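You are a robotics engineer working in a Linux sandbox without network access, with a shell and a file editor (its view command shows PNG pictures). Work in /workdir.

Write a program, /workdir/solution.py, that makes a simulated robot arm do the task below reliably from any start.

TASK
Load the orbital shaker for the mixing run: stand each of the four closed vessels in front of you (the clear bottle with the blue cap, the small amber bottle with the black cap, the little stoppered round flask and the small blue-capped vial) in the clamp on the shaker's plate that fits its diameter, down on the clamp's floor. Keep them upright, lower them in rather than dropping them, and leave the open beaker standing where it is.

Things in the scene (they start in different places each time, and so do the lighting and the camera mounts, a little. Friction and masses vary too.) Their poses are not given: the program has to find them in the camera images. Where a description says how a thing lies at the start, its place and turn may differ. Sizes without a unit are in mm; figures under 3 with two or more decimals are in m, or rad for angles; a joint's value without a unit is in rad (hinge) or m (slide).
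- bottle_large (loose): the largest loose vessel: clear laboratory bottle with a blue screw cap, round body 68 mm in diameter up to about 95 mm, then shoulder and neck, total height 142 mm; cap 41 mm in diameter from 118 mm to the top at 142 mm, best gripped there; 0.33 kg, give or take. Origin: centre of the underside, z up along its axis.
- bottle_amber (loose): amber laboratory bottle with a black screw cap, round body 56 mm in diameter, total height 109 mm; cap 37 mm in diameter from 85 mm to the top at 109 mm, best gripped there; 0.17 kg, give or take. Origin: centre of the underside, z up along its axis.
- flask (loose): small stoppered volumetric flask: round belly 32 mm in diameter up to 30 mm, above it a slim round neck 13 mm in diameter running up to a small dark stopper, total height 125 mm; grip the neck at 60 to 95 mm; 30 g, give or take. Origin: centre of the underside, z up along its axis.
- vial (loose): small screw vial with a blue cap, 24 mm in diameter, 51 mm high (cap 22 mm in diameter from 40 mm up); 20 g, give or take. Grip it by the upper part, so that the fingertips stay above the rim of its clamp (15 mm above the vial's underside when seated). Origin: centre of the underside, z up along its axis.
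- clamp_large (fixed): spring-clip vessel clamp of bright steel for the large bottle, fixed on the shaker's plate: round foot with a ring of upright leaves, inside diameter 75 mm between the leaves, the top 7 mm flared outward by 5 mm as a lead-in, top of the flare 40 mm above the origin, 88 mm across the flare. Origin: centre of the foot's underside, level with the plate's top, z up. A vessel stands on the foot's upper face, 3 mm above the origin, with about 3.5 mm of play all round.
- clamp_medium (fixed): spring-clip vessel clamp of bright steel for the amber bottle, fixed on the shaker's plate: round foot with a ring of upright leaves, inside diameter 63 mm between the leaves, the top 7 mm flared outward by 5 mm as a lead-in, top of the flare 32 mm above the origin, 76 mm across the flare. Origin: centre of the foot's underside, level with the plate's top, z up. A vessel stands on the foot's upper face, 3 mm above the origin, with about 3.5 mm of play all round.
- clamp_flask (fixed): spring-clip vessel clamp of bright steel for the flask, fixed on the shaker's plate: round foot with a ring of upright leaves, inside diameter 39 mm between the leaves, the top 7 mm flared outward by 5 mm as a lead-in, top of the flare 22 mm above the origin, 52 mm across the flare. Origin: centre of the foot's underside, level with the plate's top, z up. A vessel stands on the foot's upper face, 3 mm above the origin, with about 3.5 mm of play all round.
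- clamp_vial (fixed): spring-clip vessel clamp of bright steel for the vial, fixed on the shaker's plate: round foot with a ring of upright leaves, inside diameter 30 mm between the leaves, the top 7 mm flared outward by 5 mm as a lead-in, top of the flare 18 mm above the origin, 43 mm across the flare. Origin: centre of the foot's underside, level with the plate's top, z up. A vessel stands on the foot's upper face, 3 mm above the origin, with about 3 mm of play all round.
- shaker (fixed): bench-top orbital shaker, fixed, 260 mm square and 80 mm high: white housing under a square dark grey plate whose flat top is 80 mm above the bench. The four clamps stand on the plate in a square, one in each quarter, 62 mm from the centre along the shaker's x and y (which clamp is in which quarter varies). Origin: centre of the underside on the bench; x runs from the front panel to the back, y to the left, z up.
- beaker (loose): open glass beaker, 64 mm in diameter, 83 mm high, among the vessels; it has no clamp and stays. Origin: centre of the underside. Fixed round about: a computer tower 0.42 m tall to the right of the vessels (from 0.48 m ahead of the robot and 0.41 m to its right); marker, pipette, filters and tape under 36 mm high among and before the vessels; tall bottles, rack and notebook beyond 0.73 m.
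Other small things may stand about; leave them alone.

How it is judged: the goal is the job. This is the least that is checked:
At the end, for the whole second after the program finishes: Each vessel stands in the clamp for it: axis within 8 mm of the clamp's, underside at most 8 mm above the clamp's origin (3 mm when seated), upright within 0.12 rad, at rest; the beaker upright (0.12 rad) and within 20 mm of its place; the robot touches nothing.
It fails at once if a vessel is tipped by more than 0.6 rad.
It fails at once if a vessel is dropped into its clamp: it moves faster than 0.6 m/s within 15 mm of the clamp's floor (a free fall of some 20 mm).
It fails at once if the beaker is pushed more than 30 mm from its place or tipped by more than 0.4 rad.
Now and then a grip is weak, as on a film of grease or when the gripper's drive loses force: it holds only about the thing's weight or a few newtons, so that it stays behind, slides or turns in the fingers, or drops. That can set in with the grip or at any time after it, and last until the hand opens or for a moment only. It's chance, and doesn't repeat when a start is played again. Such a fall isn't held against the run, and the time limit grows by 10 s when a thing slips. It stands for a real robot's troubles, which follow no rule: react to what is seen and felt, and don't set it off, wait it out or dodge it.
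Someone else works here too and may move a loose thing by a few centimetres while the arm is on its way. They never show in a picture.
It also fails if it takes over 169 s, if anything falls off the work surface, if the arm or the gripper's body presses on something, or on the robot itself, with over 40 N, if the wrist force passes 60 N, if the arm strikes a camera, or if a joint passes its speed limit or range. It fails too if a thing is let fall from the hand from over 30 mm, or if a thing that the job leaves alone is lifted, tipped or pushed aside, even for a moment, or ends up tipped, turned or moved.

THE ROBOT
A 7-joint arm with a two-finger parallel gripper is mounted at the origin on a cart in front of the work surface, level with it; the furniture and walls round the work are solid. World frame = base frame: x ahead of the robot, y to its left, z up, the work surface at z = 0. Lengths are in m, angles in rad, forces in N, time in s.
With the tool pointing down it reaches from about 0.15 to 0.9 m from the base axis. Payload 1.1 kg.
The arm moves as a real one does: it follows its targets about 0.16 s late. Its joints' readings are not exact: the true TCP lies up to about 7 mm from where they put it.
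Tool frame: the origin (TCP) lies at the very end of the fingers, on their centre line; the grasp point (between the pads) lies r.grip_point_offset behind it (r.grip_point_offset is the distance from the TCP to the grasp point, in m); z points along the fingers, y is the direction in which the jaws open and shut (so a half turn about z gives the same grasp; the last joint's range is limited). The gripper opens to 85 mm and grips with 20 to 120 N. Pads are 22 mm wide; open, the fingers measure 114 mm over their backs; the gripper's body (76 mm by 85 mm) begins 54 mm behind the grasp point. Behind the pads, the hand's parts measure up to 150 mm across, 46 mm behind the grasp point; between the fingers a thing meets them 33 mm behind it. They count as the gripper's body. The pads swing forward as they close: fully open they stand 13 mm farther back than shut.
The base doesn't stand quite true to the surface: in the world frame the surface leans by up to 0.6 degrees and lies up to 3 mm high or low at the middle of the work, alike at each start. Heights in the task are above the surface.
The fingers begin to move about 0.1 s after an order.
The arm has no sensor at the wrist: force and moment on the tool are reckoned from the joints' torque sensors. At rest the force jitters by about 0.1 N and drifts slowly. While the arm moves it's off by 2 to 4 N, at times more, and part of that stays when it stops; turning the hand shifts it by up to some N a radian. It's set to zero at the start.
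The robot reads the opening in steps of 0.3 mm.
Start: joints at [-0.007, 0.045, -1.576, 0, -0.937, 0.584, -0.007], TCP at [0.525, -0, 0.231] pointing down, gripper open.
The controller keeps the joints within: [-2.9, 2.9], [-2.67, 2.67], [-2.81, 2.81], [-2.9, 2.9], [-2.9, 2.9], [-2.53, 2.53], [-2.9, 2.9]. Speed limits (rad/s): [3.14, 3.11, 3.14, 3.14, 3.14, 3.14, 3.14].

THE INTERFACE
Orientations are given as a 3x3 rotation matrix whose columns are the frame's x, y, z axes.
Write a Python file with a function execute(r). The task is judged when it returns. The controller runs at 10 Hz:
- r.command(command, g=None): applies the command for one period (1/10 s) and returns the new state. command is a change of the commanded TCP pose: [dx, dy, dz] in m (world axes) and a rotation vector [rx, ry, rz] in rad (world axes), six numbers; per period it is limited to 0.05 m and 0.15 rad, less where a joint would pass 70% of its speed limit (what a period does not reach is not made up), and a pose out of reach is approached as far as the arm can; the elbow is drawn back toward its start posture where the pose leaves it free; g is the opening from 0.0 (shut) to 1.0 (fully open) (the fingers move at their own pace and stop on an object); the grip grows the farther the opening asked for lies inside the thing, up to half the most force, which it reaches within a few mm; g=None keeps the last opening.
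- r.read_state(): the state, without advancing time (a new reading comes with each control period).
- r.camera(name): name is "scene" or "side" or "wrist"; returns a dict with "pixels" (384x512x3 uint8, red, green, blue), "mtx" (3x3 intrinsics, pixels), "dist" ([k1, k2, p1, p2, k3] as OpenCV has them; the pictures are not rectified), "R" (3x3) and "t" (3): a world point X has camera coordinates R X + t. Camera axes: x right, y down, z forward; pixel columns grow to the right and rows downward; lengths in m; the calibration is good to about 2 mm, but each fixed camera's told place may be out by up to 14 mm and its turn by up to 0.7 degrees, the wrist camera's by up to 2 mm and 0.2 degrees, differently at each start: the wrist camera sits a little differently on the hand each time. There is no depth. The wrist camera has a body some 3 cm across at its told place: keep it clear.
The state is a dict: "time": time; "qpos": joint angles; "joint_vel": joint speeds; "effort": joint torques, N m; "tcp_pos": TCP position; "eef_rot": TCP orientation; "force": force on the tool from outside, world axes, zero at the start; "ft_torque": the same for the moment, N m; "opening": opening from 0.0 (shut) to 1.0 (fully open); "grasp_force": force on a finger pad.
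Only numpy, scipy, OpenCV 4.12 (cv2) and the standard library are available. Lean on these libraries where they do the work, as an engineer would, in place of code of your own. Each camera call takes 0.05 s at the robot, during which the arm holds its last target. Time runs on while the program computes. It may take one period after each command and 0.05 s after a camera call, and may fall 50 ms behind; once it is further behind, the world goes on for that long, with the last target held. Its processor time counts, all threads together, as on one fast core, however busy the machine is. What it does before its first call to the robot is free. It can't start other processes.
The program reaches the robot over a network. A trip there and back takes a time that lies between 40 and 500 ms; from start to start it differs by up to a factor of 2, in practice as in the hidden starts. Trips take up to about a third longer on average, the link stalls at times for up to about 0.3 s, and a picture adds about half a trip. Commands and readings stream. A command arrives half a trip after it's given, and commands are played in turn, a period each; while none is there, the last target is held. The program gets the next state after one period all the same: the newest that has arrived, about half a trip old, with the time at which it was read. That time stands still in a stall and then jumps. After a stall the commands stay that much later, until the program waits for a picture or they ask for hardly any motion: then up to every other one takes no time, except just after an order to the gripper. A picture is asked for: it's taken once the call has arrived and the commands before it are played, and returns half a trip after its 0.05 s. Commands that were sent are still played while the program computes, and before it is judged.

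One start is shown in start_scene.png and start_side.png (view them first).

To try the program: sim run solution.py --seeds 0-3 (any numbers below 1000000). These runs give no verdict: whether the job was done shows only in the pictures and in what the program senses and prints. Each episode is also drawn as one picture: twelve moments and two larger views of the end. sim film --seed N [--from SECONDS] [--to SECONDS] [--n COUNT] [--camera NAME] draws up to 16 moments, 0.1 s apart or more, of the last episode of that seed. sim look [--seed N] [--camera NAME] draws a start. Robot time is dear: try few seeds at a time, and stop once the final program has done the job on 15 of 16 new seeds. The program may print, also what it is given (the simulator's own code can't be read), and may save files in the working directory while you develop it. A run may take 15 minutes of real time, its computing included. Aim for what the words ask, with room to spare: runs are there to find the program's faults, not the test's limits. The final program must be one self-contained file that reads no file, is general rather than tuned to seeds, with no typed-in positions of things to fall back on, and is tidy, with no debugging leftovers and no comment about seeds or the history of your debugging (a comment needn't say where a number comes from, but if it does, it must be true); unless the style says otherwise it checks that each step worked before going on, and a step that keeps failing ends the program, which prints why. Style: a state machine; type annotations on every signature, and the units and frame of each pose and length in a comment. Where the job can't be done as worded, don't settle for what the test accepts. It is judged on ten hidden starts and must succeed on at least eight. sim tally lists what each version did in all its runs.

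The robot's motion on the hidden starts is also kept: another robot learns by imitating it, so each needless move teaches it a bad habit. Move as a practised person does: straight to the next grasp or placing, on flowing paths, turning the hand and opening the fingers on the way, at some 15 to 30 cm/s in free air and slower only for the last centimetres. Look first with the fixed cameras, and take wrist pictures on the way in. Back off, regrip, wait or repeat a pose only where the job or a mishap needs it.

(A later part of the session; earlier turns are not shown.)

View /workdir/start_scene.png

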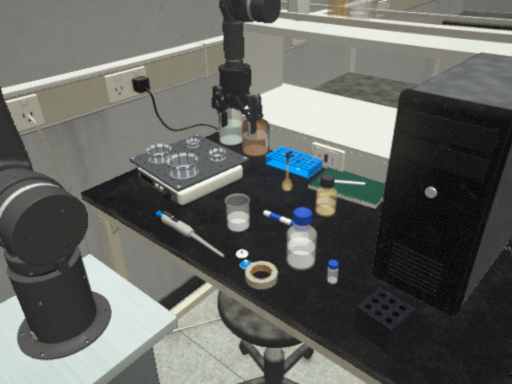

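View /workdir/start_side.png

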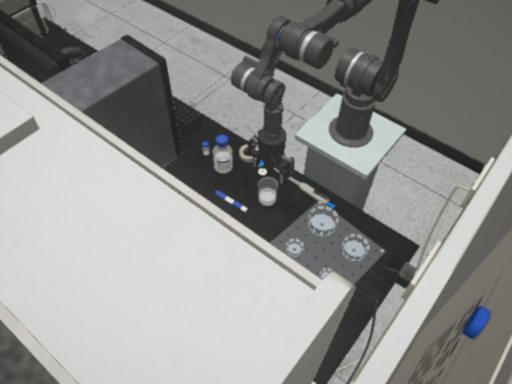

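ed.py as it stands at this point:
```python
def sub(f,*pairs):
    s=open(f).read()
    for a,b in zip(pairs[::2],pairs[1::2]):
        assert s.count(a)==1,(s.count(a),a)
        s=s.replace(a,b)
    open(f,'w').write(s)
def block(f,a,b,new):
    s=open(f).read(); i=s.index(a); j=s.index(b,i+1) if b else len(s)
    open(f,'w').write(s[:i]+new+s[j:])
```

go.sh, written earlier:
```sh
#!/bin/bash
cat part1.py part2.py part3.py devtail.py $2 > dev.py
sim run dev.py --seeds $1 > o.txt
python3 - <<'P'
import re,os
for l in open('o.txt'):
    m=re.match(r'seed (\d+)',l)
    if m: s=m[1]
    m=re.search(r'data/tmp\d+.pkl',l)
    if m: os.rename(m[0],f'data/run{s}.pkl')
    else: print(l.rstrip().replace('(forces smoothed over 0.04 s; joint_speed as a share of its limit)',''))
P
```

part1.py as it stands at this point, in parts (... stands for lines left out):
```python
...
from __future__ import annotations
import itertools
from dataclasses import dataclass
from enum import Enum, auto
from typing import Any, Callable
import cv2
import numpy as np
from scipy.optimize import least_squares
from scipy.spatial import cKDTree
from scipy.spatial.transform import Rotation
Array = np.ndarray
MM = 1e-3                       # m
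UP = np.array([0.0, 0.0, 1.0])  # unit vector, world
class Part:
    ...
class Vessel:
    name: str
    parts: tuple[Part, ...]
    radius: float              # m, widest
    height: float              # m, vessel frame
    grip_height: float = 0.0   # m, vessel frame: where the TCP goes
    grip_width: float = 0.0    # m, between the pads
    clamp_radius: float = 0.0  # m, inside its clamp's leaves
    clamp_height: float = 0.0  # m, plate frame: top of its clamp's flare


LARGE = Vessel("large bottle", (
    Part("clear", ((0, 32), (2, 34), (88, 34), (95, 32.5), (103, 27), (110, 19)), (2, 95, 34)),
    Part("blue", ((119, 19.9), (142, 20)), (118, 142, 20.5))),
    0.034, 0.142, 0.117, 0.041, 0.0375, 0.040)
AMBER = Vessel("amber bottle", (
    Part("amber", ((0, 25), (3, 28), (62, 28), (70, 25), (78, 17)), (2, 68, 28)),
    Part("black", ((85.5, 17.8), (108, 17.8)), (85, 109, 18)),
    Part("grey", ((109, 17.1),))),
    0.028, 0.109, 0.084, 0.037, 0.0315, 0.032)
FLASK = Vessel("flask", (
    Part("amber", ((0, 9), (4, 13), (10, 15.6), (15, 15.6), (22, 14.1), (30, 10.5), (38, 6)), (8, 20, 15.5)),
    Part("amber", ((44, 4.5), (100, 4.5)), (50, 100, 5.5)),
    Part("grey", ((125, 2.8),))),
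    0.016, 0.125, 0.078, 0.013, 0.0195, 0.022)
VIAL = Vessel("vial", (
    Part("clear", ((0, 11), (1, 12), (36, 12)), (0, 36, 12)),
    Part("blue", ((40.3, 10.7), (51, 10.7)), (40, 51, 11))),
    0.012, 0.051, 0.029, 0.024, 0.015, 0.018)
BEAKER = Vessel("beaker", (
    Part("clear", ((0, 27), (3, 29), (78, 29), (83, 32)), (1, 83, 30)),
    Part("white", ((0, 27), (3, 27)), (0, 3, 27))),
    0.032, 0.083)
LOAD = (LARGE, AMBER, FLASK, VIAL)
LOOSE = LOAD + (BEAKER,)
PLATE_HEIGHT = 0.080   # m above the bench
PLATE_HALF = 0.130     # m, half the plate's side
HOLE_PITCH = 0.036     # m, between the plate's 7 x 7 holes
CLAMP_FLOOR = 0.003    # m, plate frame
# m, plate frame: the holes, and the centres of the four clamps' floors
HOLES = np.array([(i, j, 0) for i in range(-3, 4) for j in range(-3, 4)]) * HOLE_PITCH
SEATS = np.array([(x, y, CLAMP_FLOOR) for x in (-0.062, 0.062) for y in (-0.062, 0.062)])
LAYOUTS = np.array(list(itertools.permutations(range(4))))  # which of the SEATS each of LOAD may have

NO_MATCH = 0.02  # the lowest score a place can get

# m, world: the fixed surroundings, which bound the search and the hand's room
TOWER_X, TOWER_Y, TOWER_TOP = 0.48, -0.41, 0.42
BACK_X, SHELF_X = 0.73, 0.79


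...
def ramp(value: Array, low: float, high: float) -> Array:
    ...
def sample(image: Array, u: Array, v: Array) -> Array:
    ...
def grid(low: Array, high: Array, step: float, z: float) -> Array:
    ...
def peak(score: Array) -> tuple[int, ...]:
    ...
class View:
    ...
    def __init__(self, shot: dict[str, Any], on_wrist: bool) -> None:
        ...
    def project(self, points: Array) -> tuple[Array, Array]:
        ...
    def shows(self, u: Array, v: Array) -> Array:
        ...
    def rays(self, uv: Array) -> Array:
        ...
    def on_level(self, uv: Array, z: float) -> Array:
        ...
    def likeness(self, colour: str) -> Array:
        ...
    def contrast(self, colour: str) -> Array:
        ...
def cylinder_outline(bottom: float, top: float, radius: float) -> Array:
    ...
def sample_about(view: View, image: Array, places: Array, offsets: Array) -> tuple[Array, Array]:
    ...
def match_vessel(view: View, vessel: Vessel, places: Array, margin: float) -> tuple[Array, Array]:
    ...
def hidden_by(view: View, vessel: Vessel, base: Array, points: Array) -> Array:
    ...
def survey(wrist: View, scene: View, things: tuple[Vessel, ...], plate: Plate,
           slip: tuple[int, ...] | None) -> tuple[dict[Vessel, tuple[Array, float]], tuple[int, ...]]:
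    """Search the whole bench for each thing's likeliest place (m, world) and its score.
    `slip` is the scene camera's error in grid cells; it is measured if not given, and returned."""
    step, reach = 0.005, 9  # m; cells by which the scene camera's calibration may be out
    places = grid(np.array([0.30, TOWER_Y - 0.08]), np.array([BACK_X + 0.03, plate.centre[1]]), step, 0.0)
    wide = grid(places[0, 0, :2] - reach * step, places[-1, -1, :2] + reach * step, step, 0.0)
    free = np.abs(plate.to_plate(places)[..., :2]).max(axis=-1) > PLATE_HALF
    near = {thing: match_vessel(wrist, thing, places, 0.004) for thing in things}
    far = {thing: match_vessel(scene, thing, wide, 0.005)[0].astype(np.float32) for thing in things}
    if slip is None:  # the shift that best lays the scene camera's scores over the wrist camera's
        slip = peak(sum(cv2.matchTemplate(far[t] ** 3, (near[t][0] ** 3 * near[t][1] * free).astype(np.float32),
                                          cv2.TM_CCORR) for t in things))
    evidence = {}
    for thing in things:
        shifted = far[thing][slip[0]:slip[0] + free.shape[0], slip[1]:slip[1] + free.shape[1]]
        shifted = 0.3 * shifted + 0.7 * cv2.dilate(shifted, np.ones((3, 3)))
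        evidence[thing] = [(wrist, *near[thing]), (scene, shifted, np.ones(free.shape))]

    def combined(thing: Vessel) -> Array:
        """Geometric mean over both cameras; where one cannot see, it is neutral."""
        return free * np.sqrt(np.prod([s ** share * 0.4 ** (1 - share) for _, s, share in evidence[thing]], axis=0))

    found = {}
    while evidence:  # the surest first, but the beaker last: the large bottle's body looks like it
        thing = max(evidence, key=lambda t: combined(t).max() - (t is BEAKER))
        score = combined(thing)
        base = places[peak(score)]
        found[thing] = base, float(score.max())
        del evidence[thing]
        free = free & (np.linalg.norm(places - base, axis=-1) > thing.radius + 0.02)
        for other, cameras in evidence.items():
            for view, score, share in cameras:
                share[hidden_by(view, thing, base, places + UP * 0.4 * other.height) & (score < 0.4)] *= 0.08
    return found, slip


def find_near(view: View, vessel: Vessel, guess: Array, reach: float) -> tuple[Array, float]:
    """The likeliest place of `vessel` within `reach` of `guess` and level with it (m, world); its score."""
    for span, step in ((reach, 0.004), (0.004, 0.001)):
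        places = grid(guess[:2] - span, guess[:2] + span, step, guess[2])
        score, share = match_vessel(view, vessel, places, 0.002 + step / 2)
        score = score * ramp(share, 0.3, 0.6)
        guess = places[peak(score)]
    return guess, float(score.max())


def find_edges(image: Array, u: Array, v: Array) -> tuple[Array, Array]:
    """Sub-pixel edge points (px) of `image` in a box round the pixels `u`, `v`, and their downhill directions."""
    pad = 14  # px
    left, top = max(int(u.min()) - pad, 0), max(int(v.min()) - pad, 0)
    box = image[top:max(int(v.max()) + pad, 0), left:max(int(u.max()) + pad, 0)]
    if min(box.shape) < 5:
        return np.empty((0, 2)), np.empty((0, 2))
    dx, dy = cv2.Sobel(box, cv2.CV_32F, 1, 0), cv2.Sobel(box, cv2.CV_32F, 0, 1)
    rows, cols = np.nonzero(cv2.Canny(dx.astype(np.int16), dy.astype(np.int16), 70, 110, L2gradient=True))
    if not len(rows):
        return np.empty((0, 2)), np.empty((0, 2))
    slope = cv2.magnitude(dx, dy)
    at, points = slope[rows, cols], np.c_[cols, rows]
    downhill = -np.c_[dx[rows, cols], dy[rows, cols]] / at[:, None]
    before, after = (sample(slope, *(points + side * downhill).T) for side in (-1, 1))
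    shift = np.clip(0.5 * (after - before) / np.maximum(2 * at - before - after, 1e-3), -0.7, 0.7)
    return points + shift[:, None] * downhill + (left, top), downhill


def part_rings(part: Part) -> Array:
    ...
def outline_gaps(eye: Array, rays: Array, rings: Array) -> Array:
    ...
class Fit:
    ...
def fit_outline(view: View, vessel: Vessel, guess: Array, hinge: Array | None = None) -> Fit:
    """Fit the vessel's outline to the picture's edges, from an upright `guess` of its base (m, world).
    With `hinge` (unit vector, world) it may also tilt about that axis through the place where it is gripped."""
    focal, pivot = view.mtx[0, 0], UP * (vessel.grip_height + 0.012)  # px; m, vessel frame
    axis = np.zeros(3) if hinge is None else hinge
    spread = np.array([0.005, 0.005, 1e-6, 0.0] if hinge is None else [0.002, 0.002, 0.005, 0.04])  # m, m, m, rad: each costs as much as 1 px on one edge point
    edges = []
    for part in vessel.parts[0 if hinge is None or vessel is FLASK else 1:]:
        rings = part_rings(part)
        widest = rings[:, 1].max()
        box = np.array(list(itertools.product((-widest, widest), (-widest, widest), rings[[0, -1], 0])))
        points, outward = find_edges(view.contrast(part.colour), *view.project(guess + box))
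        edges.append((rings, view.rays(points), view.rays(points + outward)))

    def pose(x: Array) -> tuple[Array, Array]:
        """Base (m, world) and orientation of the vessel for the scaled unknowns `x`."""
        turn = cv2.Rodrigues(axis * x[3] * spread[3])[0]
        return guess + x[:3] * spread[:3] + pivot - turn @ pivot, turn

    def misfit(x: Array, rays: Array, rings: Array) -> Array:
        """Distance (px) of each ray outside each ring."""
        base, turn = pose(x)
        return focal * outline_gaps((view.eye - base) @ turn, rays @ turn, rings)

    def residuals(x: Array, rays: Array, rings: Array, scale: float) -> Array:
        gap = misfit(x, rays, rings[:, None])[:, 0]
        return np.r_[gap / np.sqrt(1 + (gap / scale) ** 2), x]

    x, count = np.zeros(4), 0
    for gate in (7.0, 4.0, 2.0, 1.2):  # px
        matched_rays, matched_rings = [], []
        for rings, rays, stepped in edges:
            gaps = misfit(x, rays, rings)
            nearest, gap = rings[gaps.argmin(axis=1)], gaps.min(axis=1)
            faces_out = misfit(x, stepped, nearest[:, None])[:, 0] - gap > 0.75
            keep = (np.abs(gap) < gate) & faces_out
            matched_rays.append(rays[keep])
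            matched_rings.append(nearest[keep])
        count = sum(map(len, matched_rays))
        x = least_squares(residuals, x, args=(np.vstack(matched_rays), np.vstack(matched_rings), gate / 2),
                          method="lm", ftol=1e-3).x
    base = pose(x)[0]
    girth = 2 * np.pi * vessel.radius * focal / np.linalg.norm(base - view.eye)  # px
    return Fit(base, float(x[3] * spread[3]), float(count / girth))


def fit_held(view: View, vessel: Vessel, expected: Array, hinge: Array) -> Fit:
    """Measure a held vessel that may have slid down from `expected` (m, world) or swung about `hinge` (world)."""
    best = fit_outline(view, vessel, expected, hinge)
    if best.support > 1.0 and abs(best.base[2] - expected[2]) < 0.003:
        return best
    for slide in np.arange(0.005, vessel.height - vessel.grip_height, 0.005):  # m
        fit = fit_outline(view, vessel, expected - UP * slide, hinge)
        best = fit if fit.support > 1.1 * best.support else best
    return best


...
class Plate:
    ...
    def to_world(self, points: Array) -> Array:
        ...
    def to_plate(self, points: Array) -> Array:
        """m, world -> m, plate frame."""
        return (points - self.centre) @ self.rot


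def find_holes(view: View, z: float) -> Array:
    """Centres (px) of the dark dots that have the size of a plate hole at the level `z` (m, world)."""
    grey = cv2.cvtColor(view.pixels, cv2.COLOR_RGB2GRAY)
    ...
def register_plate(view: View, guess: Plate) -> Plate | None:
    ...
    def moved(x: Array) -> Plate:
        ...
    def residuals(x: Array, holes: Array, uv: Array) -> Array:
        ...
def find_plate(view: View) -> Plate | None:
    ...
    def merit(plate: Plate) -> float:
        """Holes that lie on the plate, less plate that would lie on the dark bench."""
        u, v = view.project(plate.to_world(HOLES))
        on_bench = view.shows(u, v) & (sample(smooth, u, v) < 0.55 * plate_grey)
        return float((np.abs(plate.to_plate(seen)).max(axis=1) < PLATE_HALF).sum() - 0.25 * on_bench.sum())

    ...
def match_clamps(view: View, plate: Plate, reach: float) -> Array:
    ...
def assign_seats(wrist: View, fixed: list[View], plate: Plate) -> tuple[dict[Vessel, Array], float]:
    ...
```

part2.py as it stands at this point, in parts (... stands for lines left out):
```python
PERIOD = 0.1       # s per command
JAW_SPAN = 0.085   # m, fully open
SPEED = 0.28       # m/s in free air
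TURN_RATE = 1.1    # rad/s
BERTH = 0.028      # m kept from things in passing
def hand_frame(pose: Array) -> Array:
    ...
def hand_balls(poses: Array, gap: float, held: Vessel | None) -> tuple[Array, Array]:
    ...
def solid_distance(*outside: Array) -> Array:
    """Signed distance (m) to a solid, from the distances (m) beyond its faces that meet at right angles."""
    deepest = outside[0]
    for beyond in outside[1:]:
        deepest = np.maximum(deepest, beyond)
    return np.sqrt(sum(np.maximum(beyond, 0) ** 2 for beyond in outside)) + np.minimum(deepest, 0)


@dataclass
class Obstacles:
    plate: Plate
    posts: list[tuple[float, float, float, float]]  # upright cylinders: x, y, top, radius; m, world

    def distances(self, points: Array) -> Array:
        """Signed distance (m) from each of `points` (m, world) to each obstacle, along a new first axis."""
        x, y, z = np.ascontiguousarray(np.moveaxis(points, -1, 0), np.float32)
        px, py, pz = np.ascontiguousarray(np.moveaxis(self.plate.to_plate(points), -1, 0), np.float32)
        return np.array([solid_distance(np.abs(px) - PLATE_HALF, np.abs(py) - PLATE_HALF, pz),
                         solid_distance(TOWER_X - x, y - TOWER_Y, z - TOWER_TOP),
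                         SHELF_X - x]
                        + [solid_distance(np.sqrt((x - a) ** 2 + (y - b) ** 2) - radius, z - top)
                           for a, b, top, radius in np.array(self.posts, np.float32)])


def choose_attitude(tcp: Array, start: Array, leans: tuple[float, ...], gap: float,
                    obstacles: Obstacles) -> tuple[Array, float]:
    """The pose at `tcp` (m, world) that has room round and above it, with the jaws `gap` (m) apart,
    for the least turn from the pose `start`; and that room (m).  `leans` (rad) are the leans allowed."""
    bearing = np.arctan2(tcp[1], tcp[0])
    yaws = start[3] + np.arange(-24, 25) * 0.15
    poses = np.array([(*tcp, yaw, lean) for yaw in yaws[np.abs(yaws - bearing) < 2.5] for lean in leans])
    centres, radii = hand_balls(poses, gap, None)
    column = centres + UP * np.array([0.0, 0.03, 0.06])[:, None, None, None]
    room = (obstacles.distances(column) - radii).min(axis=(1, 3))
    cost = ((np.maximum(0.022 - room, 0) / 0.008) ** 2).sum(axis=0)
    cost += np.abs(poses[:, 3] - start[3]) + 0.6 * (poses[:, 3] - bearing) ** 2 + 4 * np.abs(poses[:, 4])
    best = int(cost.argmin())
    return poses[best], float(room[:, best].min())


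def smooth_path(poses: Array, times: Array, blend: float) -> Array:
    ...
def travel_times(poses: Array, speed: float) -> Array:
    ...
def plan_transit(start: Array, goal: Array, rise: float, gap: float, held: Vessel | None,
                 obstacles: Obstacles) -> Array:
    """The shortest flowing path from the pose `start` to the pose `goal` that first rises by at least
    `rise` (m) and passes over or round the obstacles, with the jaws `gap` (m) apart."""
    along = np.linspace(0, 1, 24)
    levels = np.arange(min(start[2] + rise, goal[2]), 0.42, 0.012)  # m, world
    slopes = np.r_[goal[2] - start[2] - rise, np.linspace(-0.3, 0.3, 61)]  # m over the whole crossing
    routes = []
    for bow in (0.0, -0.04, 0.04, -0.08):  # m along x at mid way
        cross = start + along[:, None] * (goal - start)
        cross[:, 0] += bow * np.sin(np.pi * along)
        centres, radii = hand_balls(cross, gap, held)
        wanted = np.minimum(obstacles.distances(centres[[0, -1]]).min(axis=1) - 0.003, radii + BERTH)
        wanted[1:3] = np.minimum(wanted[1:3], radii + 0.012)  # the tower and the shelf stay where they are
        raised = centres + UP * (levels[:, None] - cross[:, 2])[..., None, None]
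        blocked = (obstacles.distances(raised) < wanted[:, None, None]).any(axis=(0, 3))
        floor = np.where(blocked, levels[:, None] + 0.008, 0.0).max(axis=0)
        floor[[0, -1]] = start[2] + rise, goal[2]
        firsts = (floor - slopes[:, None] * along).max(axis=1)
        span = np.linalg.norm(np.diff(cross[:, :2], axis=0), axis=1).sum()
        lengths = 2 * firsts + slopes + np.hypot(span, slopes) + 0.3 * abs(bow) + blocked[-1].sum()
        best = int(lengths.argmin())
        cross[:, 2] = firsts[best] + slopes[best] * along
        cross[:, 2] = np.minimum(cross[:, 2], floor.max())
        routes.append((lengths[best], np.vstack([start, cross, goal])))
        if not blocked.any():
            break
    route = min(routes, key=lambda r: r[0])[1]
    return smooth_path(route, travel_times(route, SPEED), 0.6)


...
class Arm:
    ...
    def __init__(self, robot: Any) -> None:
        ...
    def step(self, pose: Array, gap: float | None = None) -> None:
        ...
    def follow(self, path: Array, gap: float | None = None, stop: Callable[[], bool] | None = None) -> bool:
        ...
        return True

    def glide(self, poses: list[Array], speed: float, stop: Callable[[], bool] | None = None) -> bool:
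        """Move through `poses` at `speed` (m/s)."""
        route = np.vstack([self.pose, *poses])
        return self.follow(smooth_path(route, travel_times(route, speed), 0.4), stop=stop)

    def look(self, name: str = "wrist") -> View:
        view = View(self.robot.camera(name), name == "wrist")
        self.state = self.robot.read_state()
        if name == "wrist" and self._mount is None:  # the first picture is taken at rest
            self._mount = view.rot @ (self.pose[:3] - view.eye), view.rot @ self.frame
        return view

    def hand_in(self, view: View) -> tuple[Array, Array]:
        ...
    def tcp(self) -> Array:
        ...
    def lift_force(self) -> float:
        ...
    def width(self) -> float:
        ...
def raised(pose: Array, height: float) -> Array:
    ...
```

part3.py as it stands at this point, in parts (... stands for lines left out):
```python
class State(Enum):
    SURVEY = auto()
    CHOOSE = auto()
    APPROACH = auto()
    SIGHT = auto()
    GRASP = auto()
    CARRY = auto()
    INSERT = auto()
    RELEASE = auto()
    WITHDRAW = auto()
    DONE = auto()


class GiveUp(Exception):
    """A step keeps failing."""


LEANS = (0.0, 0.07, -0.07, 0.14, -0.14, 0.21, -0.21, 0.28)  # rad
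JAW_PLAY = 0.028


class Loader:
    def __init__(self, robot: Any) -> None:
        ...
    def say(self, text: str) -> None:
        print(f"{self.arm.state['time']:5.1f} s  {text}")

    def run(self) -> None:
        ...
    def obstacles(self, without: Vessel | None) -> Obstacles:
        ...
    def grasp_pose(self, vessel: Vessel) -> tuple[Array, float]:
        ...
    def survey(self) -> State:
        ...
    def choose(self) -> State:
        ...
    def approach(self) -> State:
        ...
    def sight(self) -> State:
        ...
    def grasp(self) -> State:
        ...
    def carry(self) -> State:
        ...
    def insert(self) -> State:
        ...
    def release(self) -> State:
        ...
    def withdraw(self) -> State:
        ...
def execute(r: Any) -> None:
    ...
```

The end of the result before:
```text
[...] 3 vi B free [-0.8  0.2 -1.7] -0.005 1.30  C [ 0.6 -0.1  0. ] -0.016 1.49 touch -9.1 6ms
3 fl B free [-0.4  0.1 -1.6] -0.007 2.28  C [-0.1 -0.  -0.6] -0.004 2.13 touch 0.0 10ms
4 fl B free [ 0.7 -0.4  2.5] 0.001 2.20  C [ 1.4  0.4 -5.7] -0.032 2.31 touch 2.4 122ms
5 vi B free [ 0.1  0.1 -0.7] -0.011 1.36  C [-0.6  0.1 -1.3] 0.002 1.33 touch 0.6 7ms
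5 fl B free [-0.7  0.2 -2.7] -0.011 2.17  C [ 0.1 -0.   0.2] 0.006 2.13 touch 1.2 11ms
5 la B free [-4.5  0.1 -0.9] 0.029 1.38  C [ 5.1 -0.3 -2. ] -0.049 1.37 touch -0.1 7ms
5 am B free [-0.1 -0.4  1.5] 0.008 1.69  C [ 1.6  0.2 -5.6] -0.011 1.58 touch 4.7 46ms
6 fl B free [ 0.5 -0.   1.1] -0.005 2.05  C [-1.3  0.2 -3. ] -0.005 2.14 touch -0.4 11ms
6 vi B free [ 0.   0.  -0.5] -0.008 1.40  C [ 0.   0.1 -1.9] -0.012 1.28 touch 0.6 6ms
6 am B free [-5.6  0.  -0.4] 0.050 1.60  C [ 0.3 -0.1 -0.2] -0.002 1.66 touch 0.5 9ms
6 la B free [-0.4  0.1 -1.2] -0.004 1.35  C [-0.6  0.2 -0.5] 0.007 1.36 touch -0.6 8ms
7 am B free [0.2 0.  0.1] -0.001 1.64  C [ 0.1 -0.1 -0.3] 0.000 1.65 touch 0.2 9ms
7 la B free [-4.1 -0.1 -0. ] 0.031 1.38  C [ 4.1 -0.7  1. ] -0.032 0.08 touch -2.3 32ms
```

```bash
cd /workdir; python3 - <<'E'
from ed import *
f='part1.py'
block(f,'def find_near','def find_edges','')
block(f,'def fit_held','@dataclass\nclass Plate','''def locate(view: View, vessel: Vessel, guess: Array, reach: float) -> Array | None:
    """The base (m, world) of `vessel` standing level with `guess` and within `reach` (m) of it, if seen.
    Colours propose places and the outline confirms one."""
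    places = grid(guess[:2] - reach, guess[:2] + reach, 0.004, guess[2])
    score, share = match_vessel(view, vessel, places, 0.004)
    score *= ramp(share, 0.3, 0.6)
    best = Fit(guess, 0.0, 0.0)
    for _ in range(3):
        start = places[peak(score)]
        if score.max() < 0.15 or best.support > 1.5 * GOOD_SUPPORT:
            break
        best = max(best, fit_outline(view, vessel, fit_outline(view, vessel, start).base), key=lambda f: f.support)
        score[np.linalg.norm(places - start, axis=-1) < 0.012] = 0
    return best.base if best.support > GOOD_SUPPORT else None


def fit_held(view: View, vessel: Vessel, expected: Array, hinge: Array) -> Fit:
    """Measure a held vessel that may have slid down from `expected` (m, world) or swung about `hinge` (world)."""
    best = fit_outline(view, vessel, expected, hinge)
    if best.support > 1.3 * GOOD_SUPPORT and abs(best.base[2] - expected[2]) < 0.003 and vessel is not FLASK:
        return best
    for slide in np.linspace(0, vessel.height - vessel.grip_height, 6)[1:-1]:  # m
        fit = fit_outline(view, vessel, expected - UP * slide, hinge)
        best = fit if fit.support > 1.1 * best.support else best
    return best


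''')
sub(f,"NO_MATCH = 0.02  # the lowest score a place can get","NO_MATCH = 0.02     # the lowest colour score a place can get\nGOOD_SUPPORT = 0.9  # outline support that confirms a vessel",
'''    for part in vessel.parts[0 if hinge is None or vessel is FLASK else 1:]:
''','''    cap_only = hinge is not None and vessel is not FLASK  # glass hardly shows against the clamps
    for part in vessel.parts[int(cap_only):]:
''')
sub('part2.py','''    def distances(self, points: Array) -> Array:
        """Signed distance (m) from each of `points` (m, world) to each obstacle, along a new first axis."""''','''    def distances(self, points: Array, sideways: float = 1.0) -> Array:
        """Signed distance (m) from each of `points` (m, world) to each obstacle, along a new first axis.
        Level distances from the posts are scaled by `sideways`."""''',
"[solid_distance(np.sqrt((x - a) ** 2 + (y - b) ** 2) - radius, z - top)","[solid_distance(sideways * (np.sqrt((x - a) ** 2 + (y - b) ** 2) - radius), z - top)",
"distances(centres[[0, -1]])","distances(centres[[0, -1]], sideways)","distances(raised) <","distances(lifted, sideways) <","        raised = centres","        lifted = centres",
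"    routes = []\n","    sideways = 0.65  # a wider berth beside things than above them, since someone may have moved them\n    routes = []\n")
E
cat > part3.py <<'E'


# --------------------------------------------------------------- state machine

LEANS = (0.0, 0.07, -0.07, 0.14, -0.14, 0.21, -0.21, 0.28)  # rad, allowed at a grasp
GRASP_PLAY = 0.028    # m: the jaws stand this much wider than the vessel on the way in
RELEASE_PLAY = 0.020  # m: and this much on the way out
SQUEEZE = 0.008       # m: they are sent this far inside it
PAD_CONTACT = 0.014   # m behind the TCP: the middle of the pads' contact
HOVER = 0.040         # m between a vessel's top and the TCP at the last look
BENCH_DEPTH = 0.082   # m from the plate, as the first picture shows it, down to the bench, as felt
FIRM_GRIP = 35.0      # N on a pad
NO_GRIP = 1.0         # N on a pad
TOUCH = 4.5           # N upward on the tool
MAX_SETBACKS = 5      # per vessel


class State(Enum):
    SURVEY = auto()    # find the plate, the clamps and the loose things
    CHOOSE = auto()    # pick the next vessel
    APPROACH = auto()  # go to just above it
    SIGHT = auto()     # measure it with the wrist camera and go down
    GRIP = auto()      # close the jaws and check the grip
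    CARRY = auto()     # take it to just above its clamp
    ALIGN = auto()     # measure the clamp and the vessel's place in the hand
    INSERT = auto()    # lower it until the floor is felt
    RELEASE = auto()   # open the jaws and check that it is seated
    SEARCH = auto()    # find a vessel that is not where it should be
    WITHDRAW = auto()  # move clear
    DONE = auto()


class GiveUp(Exception):
    """A step keeps failing."""


class Loader:
    """The state machine: each state is a method that returns the next state."""

    plate: Plate
    seats: dict[Vessel, Array]    # m, plate frame
    bench: float                  # m, world z
    scene_slip: tuple[int, ...]   # the scene camera's error, as survey() gives it
    vessel: Vessel                # the one being loaded
    hold: Array                   # m, hand axes: from the TCP to the held vessel's base
    hold_lean: float              # rad: the hand's lean at which the held vessel is upright
    gripped: tuple[Array, Fit]    # `hold` at the grip, and fit_held's errors then (m, hand axes; rad)

    def __init__(self, robot: Any) -> None:
        self.arm = Arm(robot)
        self.standing: dict[Vessel, Array] = {}  # m, world: base of each thing that is not in its clamp
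        self.doubtful: set[Vessel] = set()       # partly hidden in the survey
        self.loaded: list[Vessel] = []
        self.setbacks = 0
        self.rise = 0.0                          # m the hand must go straight up before it goes on

    def run(self) -> None:
        handlers: dict[State, Callable[[], State]] = {
            State.SURVEY: self.survey, State.CHOOSE: self.choose, State.APPROACH: self.approach,
            State.SIGHT: self.sight, State.GRIP: self.grip, State.CARRY: self.carry, State.ALIGN: self.align,
            State.INSERT: self.insert, State.RELEASE: self.release, State.SEARCH: self.search,
            State.WITHDRAW: self.withdraw}
        state = State.SURVEY
        try:
            while state is not State.DONE:
                state = handlers[state]()
            self.say("all four vessels are loaded")
        except GiveUp as reason:
            self.say(f"giving up in state {state.name}: {reason}")

    def say(self, text: str) -> None:
        print(f"{self.arm.state['time']:5.1f} s  {text}")

    def setback(self, what: str, remedy: State) -> State:
        self.setbacks += 1
        if self.setbacks > MAX_SETBACKS:
            raise GiveUp(what)
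        self.say(what)
        return remedy

    def seat(self, vessel: Vessel) -> Array:
        """Centre of the floor of the vessel's clamp; m, world."""
        return self.plate.to_world(self.seats[vessel])

    def obstacles(self, without: Vessel | None = None) -> Obstacles:
        posts = [(*self.seat(v) + UP * (v.clamp_height - CLAMP_FLOOR), v.clamp_radius + 0.007) for v in LOAD]
        for thing, (x, y, z) in {**self.standing, **{v: self.seat(v) for v in self.loaded}}.items():
            if thing is not without:
                shoulder = thing.parts[0].profile[-1][0] * MM  # m, vessel frame
                posts += [(x, y, z + shoulder, thing.radius), (x, y, z + thing.height, thing.grip_width / 2)]
        return Obstacles(self.plate, posts)

    def grasp_pose(self, vessel: Vessel) -> tuple[Array, float]:
        """The best pose at which to grip `vessel`, and the room (m) the hand has there."""
        return choose_attitude(self.standing[vessel] + UP * vessel.grip_height, self.arm.pose, LEANS,
                               vessel.grip_width + GRASP_PLAY, self.obstacles(vessel))

    def survey(self) -> State:
        scene, side, wrist = (self.arm.look(name) for name in ("scene", "side", "wrist"))
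        plate = find_plate(wrist)
        if plate is None:
            return self.setback("the shaker's plate is not seen", State.SURVEY)
        self.plate, self.bench = plate, plate.centre[2] - BENCH_DEPTH
        self.seats, lead = assign_seats(wrist, [scene, side], plate)
        if lead < 0.03:
            return self.setback("the clamps cannot be told apart", State.SURVEY)
        found, self.scene_slip = survey(wrist, scene, LOOSE, plate, None)
        self.standing = {thing: place + UP * self.bench for thing, (place, _) in found.items()}
        self.doubtful = {thing for thing, (_, score) in found.items() if score < 0.52}
        return State.CHOOSE

    def choose(self) -> State:
        """Far clamps first, so that nothing is carried over a loaded vessel; hemmed-in or hidden vessels wait."""
        waiting = [v for v in LOAD if v not in self.loaded]
        if not waiting:
            return State.WITHDRAW
        self.vessel = max(waiting, key=lambda v: (self.seat(v)[1] + 20 * min(self.grasp_pose(v)[1], 0.014)
                                                  - 0.1 * (v in self.doubtful)))
        self.setbacks = 0
        return State.APPROACH

    def approach(self) -> State:
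        vessel, arm = self.vessel, self.arm
        hover = raised(self.grasp_pose(vessel)[0], vessel.overlap + HOVER)
        gap = vessel.grip_width + GRASP_PLAY
        arm.follow(plan_transit(arm.pose, hover, self.rise, max(gap, arm.gap), None, self.obstacles()), gap)
        self.rise = 0.0
        return State.SIGHT

    def sight(self) -> State:
        vessel, arm = self.vessel, self.arm
        view = arm.look()
        base = locate(view, vessel, self.standing[vessel], 0.076)
        if base is None:
            return self.setback(f"the {vessel.name} is not where it was seen", State.SEARCH)
        NOTE("A", vessel.name, base); DBG(f"{vessel.name} {base.round(3)} att {arm.pose[3:].round(2)} moved {((base - self.standing[vessel]) / MM).round()[:2]}")
        self.standing[vessel] = base
        self.track_neighbours(view)
        contact = base + UP * (vessel.grip_height + PAD_CONTACT)  # m, world
        pose = np.r_[contact - PAD_CONTACT * arm.frame[:, 2], arm.pose[3:]]
        room = hand_room(pose[None], arm.gap, self.obstacles(vessel)).min()
        DBG(f"room {room / MM:.0f}")
        if room < 0.008 and self.grasp_pose(vessel)[1] > room + 0.004:
            return self.setback(f"the hand needs another turn to fit beside the {vessel.name}", State.APPROACH)
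        offset = np.linalg.norm(pose[:2] - arm.pose[:2])  # m; taken out before the fingers reach the top
        arm.glide([raised(pose, vessel.overlap + min(0.018 + offset / 2, HOVER)), pose], 0.14)
        return State.GRIP

    def track_neighbours(self, view: View) -> None:
        """Follow the things round the chosen vessel that someone has moved."""
        for thing, base in self.standing.items():
            if thing is not self.vessel and np.linalg.norm(base - self.standing[self.vessel]) < 0.2:
                places = grid(base[:2] - 0.05, base[:2] + 0.05, 0.005, base[2])
                score, share = match_vessel(view, thing, places, 0.004)
                best, before = peak(score), (len(places) // 2,) * 2
                if min(share[best], share[before]) > 0.8 and score[best] > max(0.55, score[before] + 0.15):
                    DBG(f"TRACK {thing.name} {((places[best] - base) / MM).round()[:2]}")
                    self.standing[thing] = places[best]

    def grip(self) -> State:
        vessel, arm = self.vessel, self.arm
        pose = arm.pose
        for give in (0.0, 0.0, 0.001, 0.002):  # m up, since the pads swing forward as they squeeze
            arm.step(raised(pose, give), vessel.grip_width - SQUEEZE)
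        view = arm.look()
        for _ in range(5):
            if arm.grip_force > FIRM_GRIP:
                break
            arm.step(arm.pose)
        tcp, frame = arm.hand_in(view)
        fit = fit_outline(view, vessel, self.standing[vessel])
        NOTE("B", vessel.name, fit.base); DBG(f"B {fit.support:.1f} F {arm.lift_force:.0f}")
        if abs(arm.width - vessel.grip_width) > 0.006 or fit.support < 0.6 * GOOD_SUPPORT:
            arm.open(vessel.grip_width + GRASP_PLAY)
            self.rise = vessel.overlap + HOVER
            return self.setback(f"the jaws missed the {vessel.name}", State.APPROACH)
        if arm.grip_force < FIRM_GRIP:
            arm.open(vessel.grip_width + RELEASE_PLAY)
            arm.step(pose)
            return self.setback(f"the grip on the {vessel.name} is weak", State.GRIP)
        free = fit_outline(view, vessel, fit.base, frame[:, 1])
        self.hold, self.hold_lean = (fit.base - tcp) @ frame, pose[4]
        self.gripped = self.hold, Fit((free.base - fit.base) @ frame, free.tilt, free.support)
        return State.CARRY

    def carry(self) -> State:
        vessel, arm = self.vessel, self.arm
        seat, obstacles, start = self.seat(vessel), self.obstacles(vessel), arm.pose
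        pose, _ = choose_attitude(seat + UP * vessel.grip_height, start, (self.hold_lean,),
                                  vessel.grip_width + RELEASE_PLAY, obstacles)
        pose[:3] = seat - hand_frame(pose) @ self.hold
        # Straight up at first, so that a vessel that stays behind is not pulled over.
        path = plan_transit(start, raised(pose, vessel.clamp_height + 0.015), vessel.overlap + 0.06,
                            vessel.grip_width, vessel, obstacles)
        return State.ALIGN if arm.follow(path, stop=lambda: arm.grip_force < NO_GRIP) else self.lost()

    def lost(self) -> State:
        """The vessel has slipped out of the jaws."""
        vessel, arm = self.vessel, self.arm
        if np.linalg.norm((arm.tcp - self.standing[vessel])[:2]) < 0.04:
            return self.setback(f"the {vessel.name} stayed behind", State.APPROACH)
        self.standing[vessel] = np.r_[arm.tcp[:2], self.bench]
        self.rise = 0.03
        return self.setback(f"the {vessel.name} slipped out on the way", State.SEARCH)

    def align(self) -> State:
        vessel, arm = self.vessel, self.arm
        view = arm.look()
        if arm.grip_force < NO_GRIP:
            return self.lost()
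        tcp, frame = arm.hand_in(view)
        plate = register_plate(view, self.plate)
        if plate is None and not self.loaded:
            self.say("the plate's holes are hidden here; going by the survey")
        self.plate = plate or self.plate
        hold, error = self.gripped
        fit = fit_held(view, vessel, tcp + frame @ self.hold, frame[:, 1])
        if fit.support < 0.5 * error.support:
            return self.setback(f"the {vessel.name} is not seen in the hand", State.ALIGN)
        shift, swing = fit.base - tcp - frame @ (hold + error.base), fit.tilt - error.tilt  # m, world; rad
        NOTE("C", vessel.name, fit.base); DBG(f"C {plate is not None} {fit.support:.1f}/{error.support:.1f} {(shift @ frame / MM).round(1)} {swing:.3f} G{arm.grip_force:.0f}")
        if abs(swing) > (0.025 if vessel is FLASK else 0.06):  # less than that is within the measuring error
            self.hold, self.hold_lean = hold + shift @ frame, arm.pose[4] - swing
        elif shift[2] < -0.003:
            self.hold = hold + shift[2] * UP @ frame
        return State.INSERT

    def insert(self) -> State:
        vessel, arm = self.vessel, self.arm
        pose = np.r_[arm.pose[:4], self.hold_lean]
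        pose[:3] = self.seat(vessel) - hand_frame(pose) @ self.hold
        forces = [arm.lift_force]

        def touches(threshold: float) -> bool:
            """Whether the upward force has grown by `threshold` (N)."""
            forces.append(arm.lift_force)
            return bool(forces[-1] - np.median(forces) > threshold)

        arm.glide([raised(pose, vessel.clamp_height + 0.004), raised(pose, 0.003)], 0.07, lambda: touches(2 * TOUCH))
        for _ in range(25):
            if touches(TOUCH if arm.tcp[2] < pose[2] + 0.006 else 2 * TOUCH) or arm.tcp[2] < pose[2] - 0.004:
                break
            # Staying within 4 mm of the reading bounds the force, however late the reading is.
            arm.step(raised(arm.pose, np.clip(arm.tcp[2] - 0.004 - arm.pose[2], -0.0012, 0.0)))
        DBG(f"touch {(arm.tcp[2] - pose[2]) / MM:.1f} {forces[-1] - np.median(forces):.0f}N"); NOTE("touch", vessel.name, arm.tcp[2] - pose[2])
        if arm.tcp[2] > pose[2] + 0.007 and self.caught_on_rim():
            arm.glide([raised(pose, vessel.clamp_height + 0.015)], 0.1)
            return self.setback(f"the {vessel.name} caught on its clamp", State.ALIGN)
        arm.step(raised(arm.pose, max(arm.tcp[2] - 0.001 - arm.pose[2], 0.0)))
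        return State.RELEASE

    def caught_on_rim(self) -> bool:
        """After an early touch: ease off, and tell a vessel on the rim from one that slid down to the floor."""
        vessel, arm = self.vessel, self.arm
        arm.step(np.r_[arm.tcp, arm.pose[3:]])
        view = arm.look()
        tcp, frame = arm.hand_in(view)
        hold, error = self.gripped
        base = fit_held(view, vessel, tcp + frame @ self.hold, frame[:, 1]).base - frame @ error.base  # m, world
        self.hold = (base - tcp) @ frame
        return bool(base[2] > self.seat(vessel)[2] + 0.005)

    def release(self) -> State:
        vessel, arm = self.vessel, self.arm
        arm.open(vessel.grip_width + RELEASE_PLAY)
        self.rise = vessel.overlap + 0.04
        seat = self.standing[vessel] = self.seat(vessel)
        fit = fit_outline(arm.look(), vessel, seat)
        NOTE("D", vessel.name, fit.base); DBG(f"D {fit.support:.1f} {((fit.base - seat) / MM).round(1)[:2]}")
        if fit.support < GOOD_SUPPORT or np.linalg.norm(fit.base - seat) > SEATED:
            return self.setback(f"the {vessel.name} does not look seated", State.SEARCH)
        return self.seated()

    def seated(self) -> State:
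        del self.standing[self.vessel]
        self.loaded.append(self.vessel)
        self.say(f"the {self.vessel.name} stands in its clamp")
        return State.CHOOSE

    def search(self) -> State:
        """Look down from above the vessel's last known place; failing that, search the whole bench."""
        vessel, arm = self.vessel, self.arm
        last = self.standing[vessel]
        bearing = np.arctan2(last[1], last[0])
        lookout = np.r_[last[:2] * (1 - 0.04 / np.linalg.norm(last[:2])), LOOKOUT, bearing, 0.0]
        gap = vessel.grip_width + GRASP_PLAY
        arm.follow(plan_transit(arm.pose, lookout, self.rise, gap, None, self.obstacles()), gap)
        self.rise = 0.0
        view = arm.look()
        base = locate(view, vessel, self.seat(vessel), 0.008)
        if base is not None and np.linalg.norm(base - self.seat(vessel)) < SEATED:
            return self.seated()
        for level, on_plate in ((self.bench, False), (self.plate.centre[2], True)):
            base = locate(view, vessel, np.r_[last[:2], level], 0.16)
            if base is not None and self.plate.covers(base) == on_plate:
                self.standing[vessel] = base
                return State.APPROACH
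        found, _ = survey(view, arm.look("scene"), tuple(self.standing), self.plate, self.scene_slip)
        place, score = found[vessel]
        if score < 0.4:
            return self.setback(f"the {vessel.name} is not seen standing anywhere", State.SEARCH)
        self.standing[vessel] = place + UP * self.bench
        return State.APPROACH

    def withdraw(self) -> State:
        self.arm.glide([raised(self.arm.pose, self.rise)], 0.2)
        return State.DONE


def execute(r: Any) -> None:
    Loader(r).run()
E
python3 - <<'E'
from ed import *
sub('part3.py','FIRM_GRIP = 35','''SEATED = 0.0065       # m between the axes of a seated vessel and its clamp, at most
LOOKOUT = 0.26        # m, world z of the TCP in a search
FIRM_GRIP = 35''',"        hold, error = self.gripped\n        base =","        _, error = self.gripped\n        base =")
sub('part1.py','''top of its clamp's flare
''','''top of its clamp's flare

    @property
    def overlap(self) -> float:
        """m by which the fingertips reach below its top."""
        return self.height - self.grip_height
''','vessel.height - vessel.grip_height, 6','vessel.overlap, 6',
'''        return (points - self.centre) @ self.rot
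''','''        return (points - self.centre) @ self.rot

    def covers(self, points: Array) -> Array:
        """Whether `points` (m, world) lie over or under the plate."""
        return np.abs(self.to_plate(points)[..., :2]).max(axis=-1) < PLATE_HALF
''','np.abs(plate.to_plate(places)[..., :2]).max(axis=-1) > PLATE_HALF','~plate.covers(places)',
'(np.abs(plate.to_plate(seen)).max(axis=1) < PLATE_HALF).sum()','plate.covers(seen).sum()',
'0.051, 0.029, 0.024','0.051, 0.029, 0.022')
sub('part2.py','''    centres, radii = hand_balls(poses, gap, None)
    column = centres + UP * np.array([0.0, 0.03, 0.06])[:, None, None, None]
    room = (obstacles.distances(column) - radii).min(axis=(1, 3))
''','''    room = hand_room(poses, gap, obstacles)
''','def choose_attitude','''def hand_room(poses: Array, gap: float, obstacles: Obstacles) -> Array:
    """Room (m; obstacles x poses) that the hand has on its way down to each of `poses`, jaws `gap` (m) apart."""
    centres, radii = hand_balls(poses, gap, None)
    column = centres + UP * np.array([0.0, 0.03, 0.06])[:, None, None, None]
    return (obstacles.distances(column) - radii).min(axis=(1, 3))


def choose_attitude''','''    def look(self''','''    def open(self, gap: float) -> None:
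        """Open the jaws to `gap` (m) where the hand is."""
        for _ in range(2):
            self.step(self.pose, gap)

    def look(self''','''    @property
    def width''','''    @property
    def grip_force(self) -> float:
        """N on a pad."""
        return float(self.state["grasp_force"])

    @property
    def width''')
open('devtail.py','a').write('''
_B=[]
def DBG(t): _B.append(t)
_say=Loader.say
def _s2(self,t):
    _say(self,' | '.join(_B)+' >> '+t.replace('stands in its clamp','OK')); _B.clear()
Loader.say=_s2
''')
sub('devtail.py',"    finally:\n","    finally:\n        if _B: print(_B)\n")
E
./go.sh 4,7-13 | grep -v -e drawn -e printed
```

```text
seed 4: ran (45.33 s, 0.39 s of it while the program computed)
  peaks : {'wrist_N': 24.49, 'joint_speed': 0.19}
     11.4 s  flask [ 0.61  -0.101  0.002] att [0. 0.] moved [-0. -6.] | TRACK beaker [-15.  15.] | room 84 | B 2.1 F 3 | C True 2.3/2.2 [-1.6  0.4 -3.9] -0.007 G58 | touch -3.5 6N | D 2.0 [1.9 0.3] >> the flask OK
     23.2 s  amber bottle [ 0.632 -0.32   0.002] att [-1.05 -0.21] moved [2. 0.] | room 19 | B 2.1 F 18 | C True 1.7/1.7 [ 1.9 -0.2 -0.8] -0.020 G58 | touch 0.3 6N | D 2.4 [ 0.1 -0.1] >> the amber bottle OK
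     33.6 s  vial [ 0.432 -0.173  0.002] att [-0.45  0.  ] moved [ 2. -3.] | room 42 | B 1.7 F 17 | C True 1.3/1.4 [-0.1 -0.  -0.5] -0.000 G59 | touch 1.6 9N | D 1.7 [0.3 0.4] >> the vial OK
     43.0 s  large bottle [ 0.431 -0.04   0.002] att [-0.45  0.  ] moved [ 1. -5.] | TRACK beaker [ 10. -20.] | room 58 | B 1.1 F 20 | C True 1.3/1.4 [ 1.5 -0.2 -0.4] -0.013 G59 | touch 1.4 6N | D 1.4 [ 1.6 -1.4] >> the large bottle OK
     43.8 s   >> all four vessels are loaded
seed 7: ran (45.28 s, 0.32 s of it while the program computed)
  peaks : {'wrist_N': 23.55, 'joint_speed': 0.2}
     10.6 s  amber bottle [ 0.476 -0.18   0.003] att [-0.15  0.  ] moved [1. 0.] | room 23 | B 2.4 F 23 | C True 1.7/1.6 [ 0.  -0.2 -0.1] 0.002 G58 | touch 0.7 7N | D 2.8 [ 0.7 -0.2] >> the amber bottle OK
     22.0 s  large bottle [ 0.62  -0.265  0.003] att [-0.15  0.  ] moved [-0. -0.] | room 22 | B 1.8 F 21 | C True 1.4/1.4 [ 3.5 -0.2 -0.9] -0.026 G59 | touch 0.1 6N | D 1.5 [ 0.6 -2. ] >> the large bottle OK
     33.7 s  flask [ 0.39  -0.328  0.003] att [-0.15  0.  ] moved [ 0. -3.] | room 38 | B 2.1 F 3 | C True 2.1/2.1 [-0.4 -0.1 -0.9] -0.002 G58 | touch 0.6 11N | D 2.0 [1.4 0.2] >> the flask OK
     42.8 s  vial [ 0.653 -0.041  0.003] att [-0.15  0.  ] moved [ 3. -1.] | room 43 | B 2.3 F 12 | C True 1.3/1.4 [-0.1  0.1 -1.7] -0.013 G59 | touch -1.0 5N | D 1.9 [ 2.2 -0.5] >> the vial OK
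     43.4 s   >> all four vessels are loaded
seed 8: ran (45.09 s, 0.3 s of it while the program computed)
  peaks : {'wrist_N': 39.12, 'joint_speed': 0.19}; upsets: ['bottle_large was moved 16 mm at 14.5 s']
     12.2 s  amber bottle [ 0.418 -0.406  0.003] att [-1.05 -0.07] moved [ 3. -6.] | room 17 | B 1.9 F 22 | C True 1.6/1.7 [0.7 0.  0.1] -0.002 G57 | touch 1.3 6N | D 1.9 [ 0.5 -0.2] >> the amber bottle OK
     21.7 s  large bottle [0.468 0.007 0.003] att [-0.3  0. ] moved [-2.  2.] | room 65 | B 1.7 F 15 | C True 1.4/1.4 [ 0.7  0.6 -0.7] -0.003 G59 | touch -0.2 6N | D 1.1 [2.  0.8] >> the large bottle OK
     32.3 s  vial [ 0.643 -0.311  0.003] att [-0.75 -0.21] moved [ 3. -1.] | room 17 | B 1.9 F 7 | C True 1.4/1.3 [-1.4  0.1 -1.2] 0.026 G59 | touch -0.6 5N | D 1.7 [ 1.9 -0.6] >> the vial OK
     42.7 s  flask [ 0.49  -0.266  0.003] att [-0.6  0. ] moved [ 5. -1.] | room 32 | B 2.2 F 4 | C True 2.3/2.2 [-1.7  0.4 -3.9] -0.009 G58 | touch -3.5 5N | D 1.8 [ 0.5 -0.4] >> the flask OK
     43.6 s   >> all four vessels are loaded
seed 9: ran (45.51 s, 0.36 s of it while the program computed)
  peaks : {'wrist_N': 24.18, 'joint_speed': 0.19}; upsets: ['bottle_large was moved 22 mm at 14.2 s']
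     10.4 s  vial [ 0.666 -0.079  0.003] att [0. 0.] moved [1. 1.] | room 28 | B 2.1 F 10 | C True 1.4/1.5 [-0.  -0.  -1.3] -0.010 G59 | touch -0.2 7N | D 1.8 [ 1.9 -0.1] >> the vial OK
     21.1 s  flask [ 0.488 -0.148  0.003] att [0. 0.] moved [-2. -3.] | TRACK beaker [ 0. -5.] | room 53 | B 2.0 F 5 | C True 2.1/2.1 [-0.1 -0.2 -0.1] -0.000 G59 | touch 0.7 5N | D 2.0 [1.6 1.1] >> the flask OK
     32.4 s  amber bottle [ 0.614 -0.305  0.003] att [-0.75 -0.21] moved [-1.  5.] | room 23 | B 2.0 F 17 | C True 1.7/1.8 [ 2.3 -0.1 -1.2] -0.024 G58 | touch 0.4 7N | D 2.7 [ 1.2 -0.3] >> the amber bottle OK
     43.2 s  large bottle [ 0.414 -0.291  0.003] att [-0.6  0. ] moved [-21. -11.] | room 45 | B 1.3 F 21 | C True 1.4/1.4 [ 2.7 -0.2 -0.3] -0.020 G60 | touch 1.3 6N | D 1.4 [ 0.  -0.8] >> the large bottle OK
     43.9 s   >> all four vessels are loaded
seed 10: ran (44.12 s, 0.28 s of it while the program computed)
  peaks : {'wrist_N': 23.4, 'joint_speed': 0.17}
     10.2 s  large bottle [ 0.466 -0.175  0.002] att [0. 0.] moved [1. 0.] | TRACK beaker [5. 0.] | room 38 | B 1.4 F 21 | C True 1.4/1.4 [ 5.8 -0.1 -0.9] -0.045 G59 | touch 2.0 7N | D 1.5 [ 0.  -1.2] >> the large bottle OK
     15.1 s  amber bottle [ 0.666 -0.009  0.002] att [0. 0.] moved [1. 1.] | room 17 | B 2.1 F 23 >> the amber bottle stayed behind
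     23.1 s  amber bottle [ 0.666 -0.009  0.002] att [0. 0.] moved [0. 0.] | room 17 | B 2.0 F 20 | C True 1.5/1.6 [0.6 0.  0.1] -0.002 G58 | touch 0.1 8N | D 1.9 [ 0.2 -1. ] >> the amber bottle OK
     33.4 s  flask [ 0.617 -0.162  0.002] att [0. 0.] moved [2. 3.] | room 77 | B 1.6 F 1 | C True 2.2/2.1 [-2.3  0.5 -5.7] -0.017 G58 | touch -4.3 1N | D 2.0 [ 1. -1.] >> the flask OK
     41.8 s  vial [ 0.458 -0.033  0.002] att [0. 0.] moved [-2. -3.] | room 54 | B 2.1 F 14 | C True 1.3/1.3 [-0.1  0.1 -1.5] -0.012 G59 | touch 1.3 5N | D 1.8 [ 1.1 -1.2] >> the vial OK
     42.6 s   >> all four vessels are loaded
seed 11: ran (55.98 s, 0.68 s of it while the program computed)
  peaks : {'wrist_N': 26.04, 'joint_speed': 0.24}
     11.0 s  large bottle [ 0.635 -0.259  0.001] att [0. 0.] moved [0. 1.] | room 27 | B 1.7 F 22 | C True 1.4/1.5 [10.4 -0.2 -3.5] -0.090 G58 | touch -2.9 5N | D 1.3 [-3.1  0.6] >> the large bottle OK
     20.8 s  vial [ 0.482 -0.201  0.001] att [0.45 0.  ] moved [ 2. -6.] | TRACK beaker [ 5. -5.] | room 17 | B 2.0 F 16 | C True 1.4/1.5 [ 0.   0.  -0.8] -0.009 G59 | touch 0.1 5N | D 1.9 [ 2.2 -0.4] >> the vial OK
     23.1 s  flask [ 0.705 -0.023  0.001] att [ 0.45 -0.14] moved [10.  2.] | room 7 >> the hand needs another turn to fit beside the flask
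     26.6 s  flask [ 0.705 -0.023  0.001] att [ 0.45 -0.21] moved [-0.  0.] | room 16 | B 1.5 F 4 >> the flask stayed behind
     34.4 s  flask [ 0.703 -0.023  0.001] att [ 0.45 -0.21] moved [-2.  0.] | room 19 | B 1.5 F 4 | C True 1.2/1.8 [-0.7  0.2 -1.2] -0.000 G59 | touch -1.6 5N | D 0.8 [ 1.7 -0.2] >> the flask does not look seated
     43.2 s  flask [0.598 0.262 0.083] att [0.41 0.  ] moved [-0.  0.] | room 55 | B 1.0 F 7 | C True 2.0/1.2 [-0.6  0.1 -1.5] 0.001 G59 | touch -3.1 5N | D 1.1 [2.4 0.3] >> the flask OK
     53.6 s  amber bottle [ 0.448 -0.266  0.001] att [0.26 0.  ] moved [ 3. -1.] | room 61 | B 1.9 F 24 | C True 1.6/1.6 [ 0.2 -0.3  0.1] -0.000 G58 | touch 0.2 10N | D 2.3 [ 0.9 -0.7] >> the amber bottle OK
     54.4 s   >> all four vessels are loaded
seed 12: ran (41.16 s, 0.32 s of it while the program computed)
  peaks : {'wrist_N': 21.29, 'joint_speed': 0.38}
     10.1 s  vial [ 0.478 -0.246  0.005] att [-0.  0.] moved [ 3. -1.] | room 54 | B 1.7 F 14 | C True 1.3/1.2 [-0.6 -0.  -2. ] 0.002 G59 | touch 1.7 8N | D 1.8 [0.8 0.1] >> the vial OK
     19.1 s  amber bottle [0.719 0.036 0.005] att [-0.6  -0.21] moved [-1.  1.] | room 18 | B 2.4 F 21 | C True 1.8/1.8 [-0.1 -0.2  0.2] 0.004 G58 | touch 0.0 6N | D 2.7 [1.7 0.6] >> the amber bottle OK
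     30.0 s  large bottle [ 0.375 -0.36   0.005] att [-0.45  0.  ] moved [ 5. -5.] | room 22 | B 1.1 F 18 | C True 1.4/1.4 [ 2.9 -0.4 -0.7] -0.023 G59 | touch 1.9 8N | D 1.3 [ 2.  -2.6] >> the large bottle OK
     38.8 s  flask [0.532 0.067 0.005] att [0.9 0. ] moved [-3.  2.] | room 19 | B 2.3 F 9 | C True 2.3/2.3 [0.1 0.  0. ] -0.001 G58 | touch 0.6 8N | D 2.2 [ 1.2 -0.1] >> the flask OK
     39.7 s   >> all four vessels are loaded
seed 13: ran (48.38 s, 0.36 s of it while the program computed)
  peaks : {'wrist_N': 22.98, 'joint_speed': 0.3}; upsets: ['bottle_large was moved 32 mm at 11.7 s']
      9.5 s  flask [0.454 0.04  0.004] att [-0.  0.] moved [4. 0.] | room 37 | B 2.1 F 9 | C True 2.3/2.2 [-0.4  0.1 -0.9] 0.000 G58 | touch 0.8 7N | D 2.1 [1.3 0.3] >> the flask OK
     20.2 s  vial [ 0.432 -0.21   0.004] att [-0.  0.] moved [ 2. -0.] | room 107 | B 1.8 F 17 | C True 1.4/1.4 [ 0.1  0.1 -1.6] -0.008 G59 | touch 1.7 5N | D 1.7 [0.6 0.2] >> the vial OK
     30.5 s  large bottle [ 0.634 -0.167  0.004] att [-0.  0.] moved [-16. -27.] | TRACK beaker [5. 5.] | room 35 | B 1.6 F 20 | C True 1.4/1.4 [ 1.1 -0.1 -0.6] -0.007 G60 | touch 0.1 9N | D 1.2 [ 0.6 -0.3] >> the large bottle OK
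     34.0 s   >> the amber bottle is not where it was seen
     46.1 s  amber bottle [ 0.433 -0.43   0.004] att [-2.74  0.21] moved [-0.  1.] | room 16 | B 2.3 F 19 | C True 1.4/1.6 [-0.1 -0.1  0.9] 0.003 G59 | touch 1.2 5N | D 2.3 [-2.4  1.2] >> the amber bottle OK
     46.9 s   >> all four vessels are loaded
8 run
```

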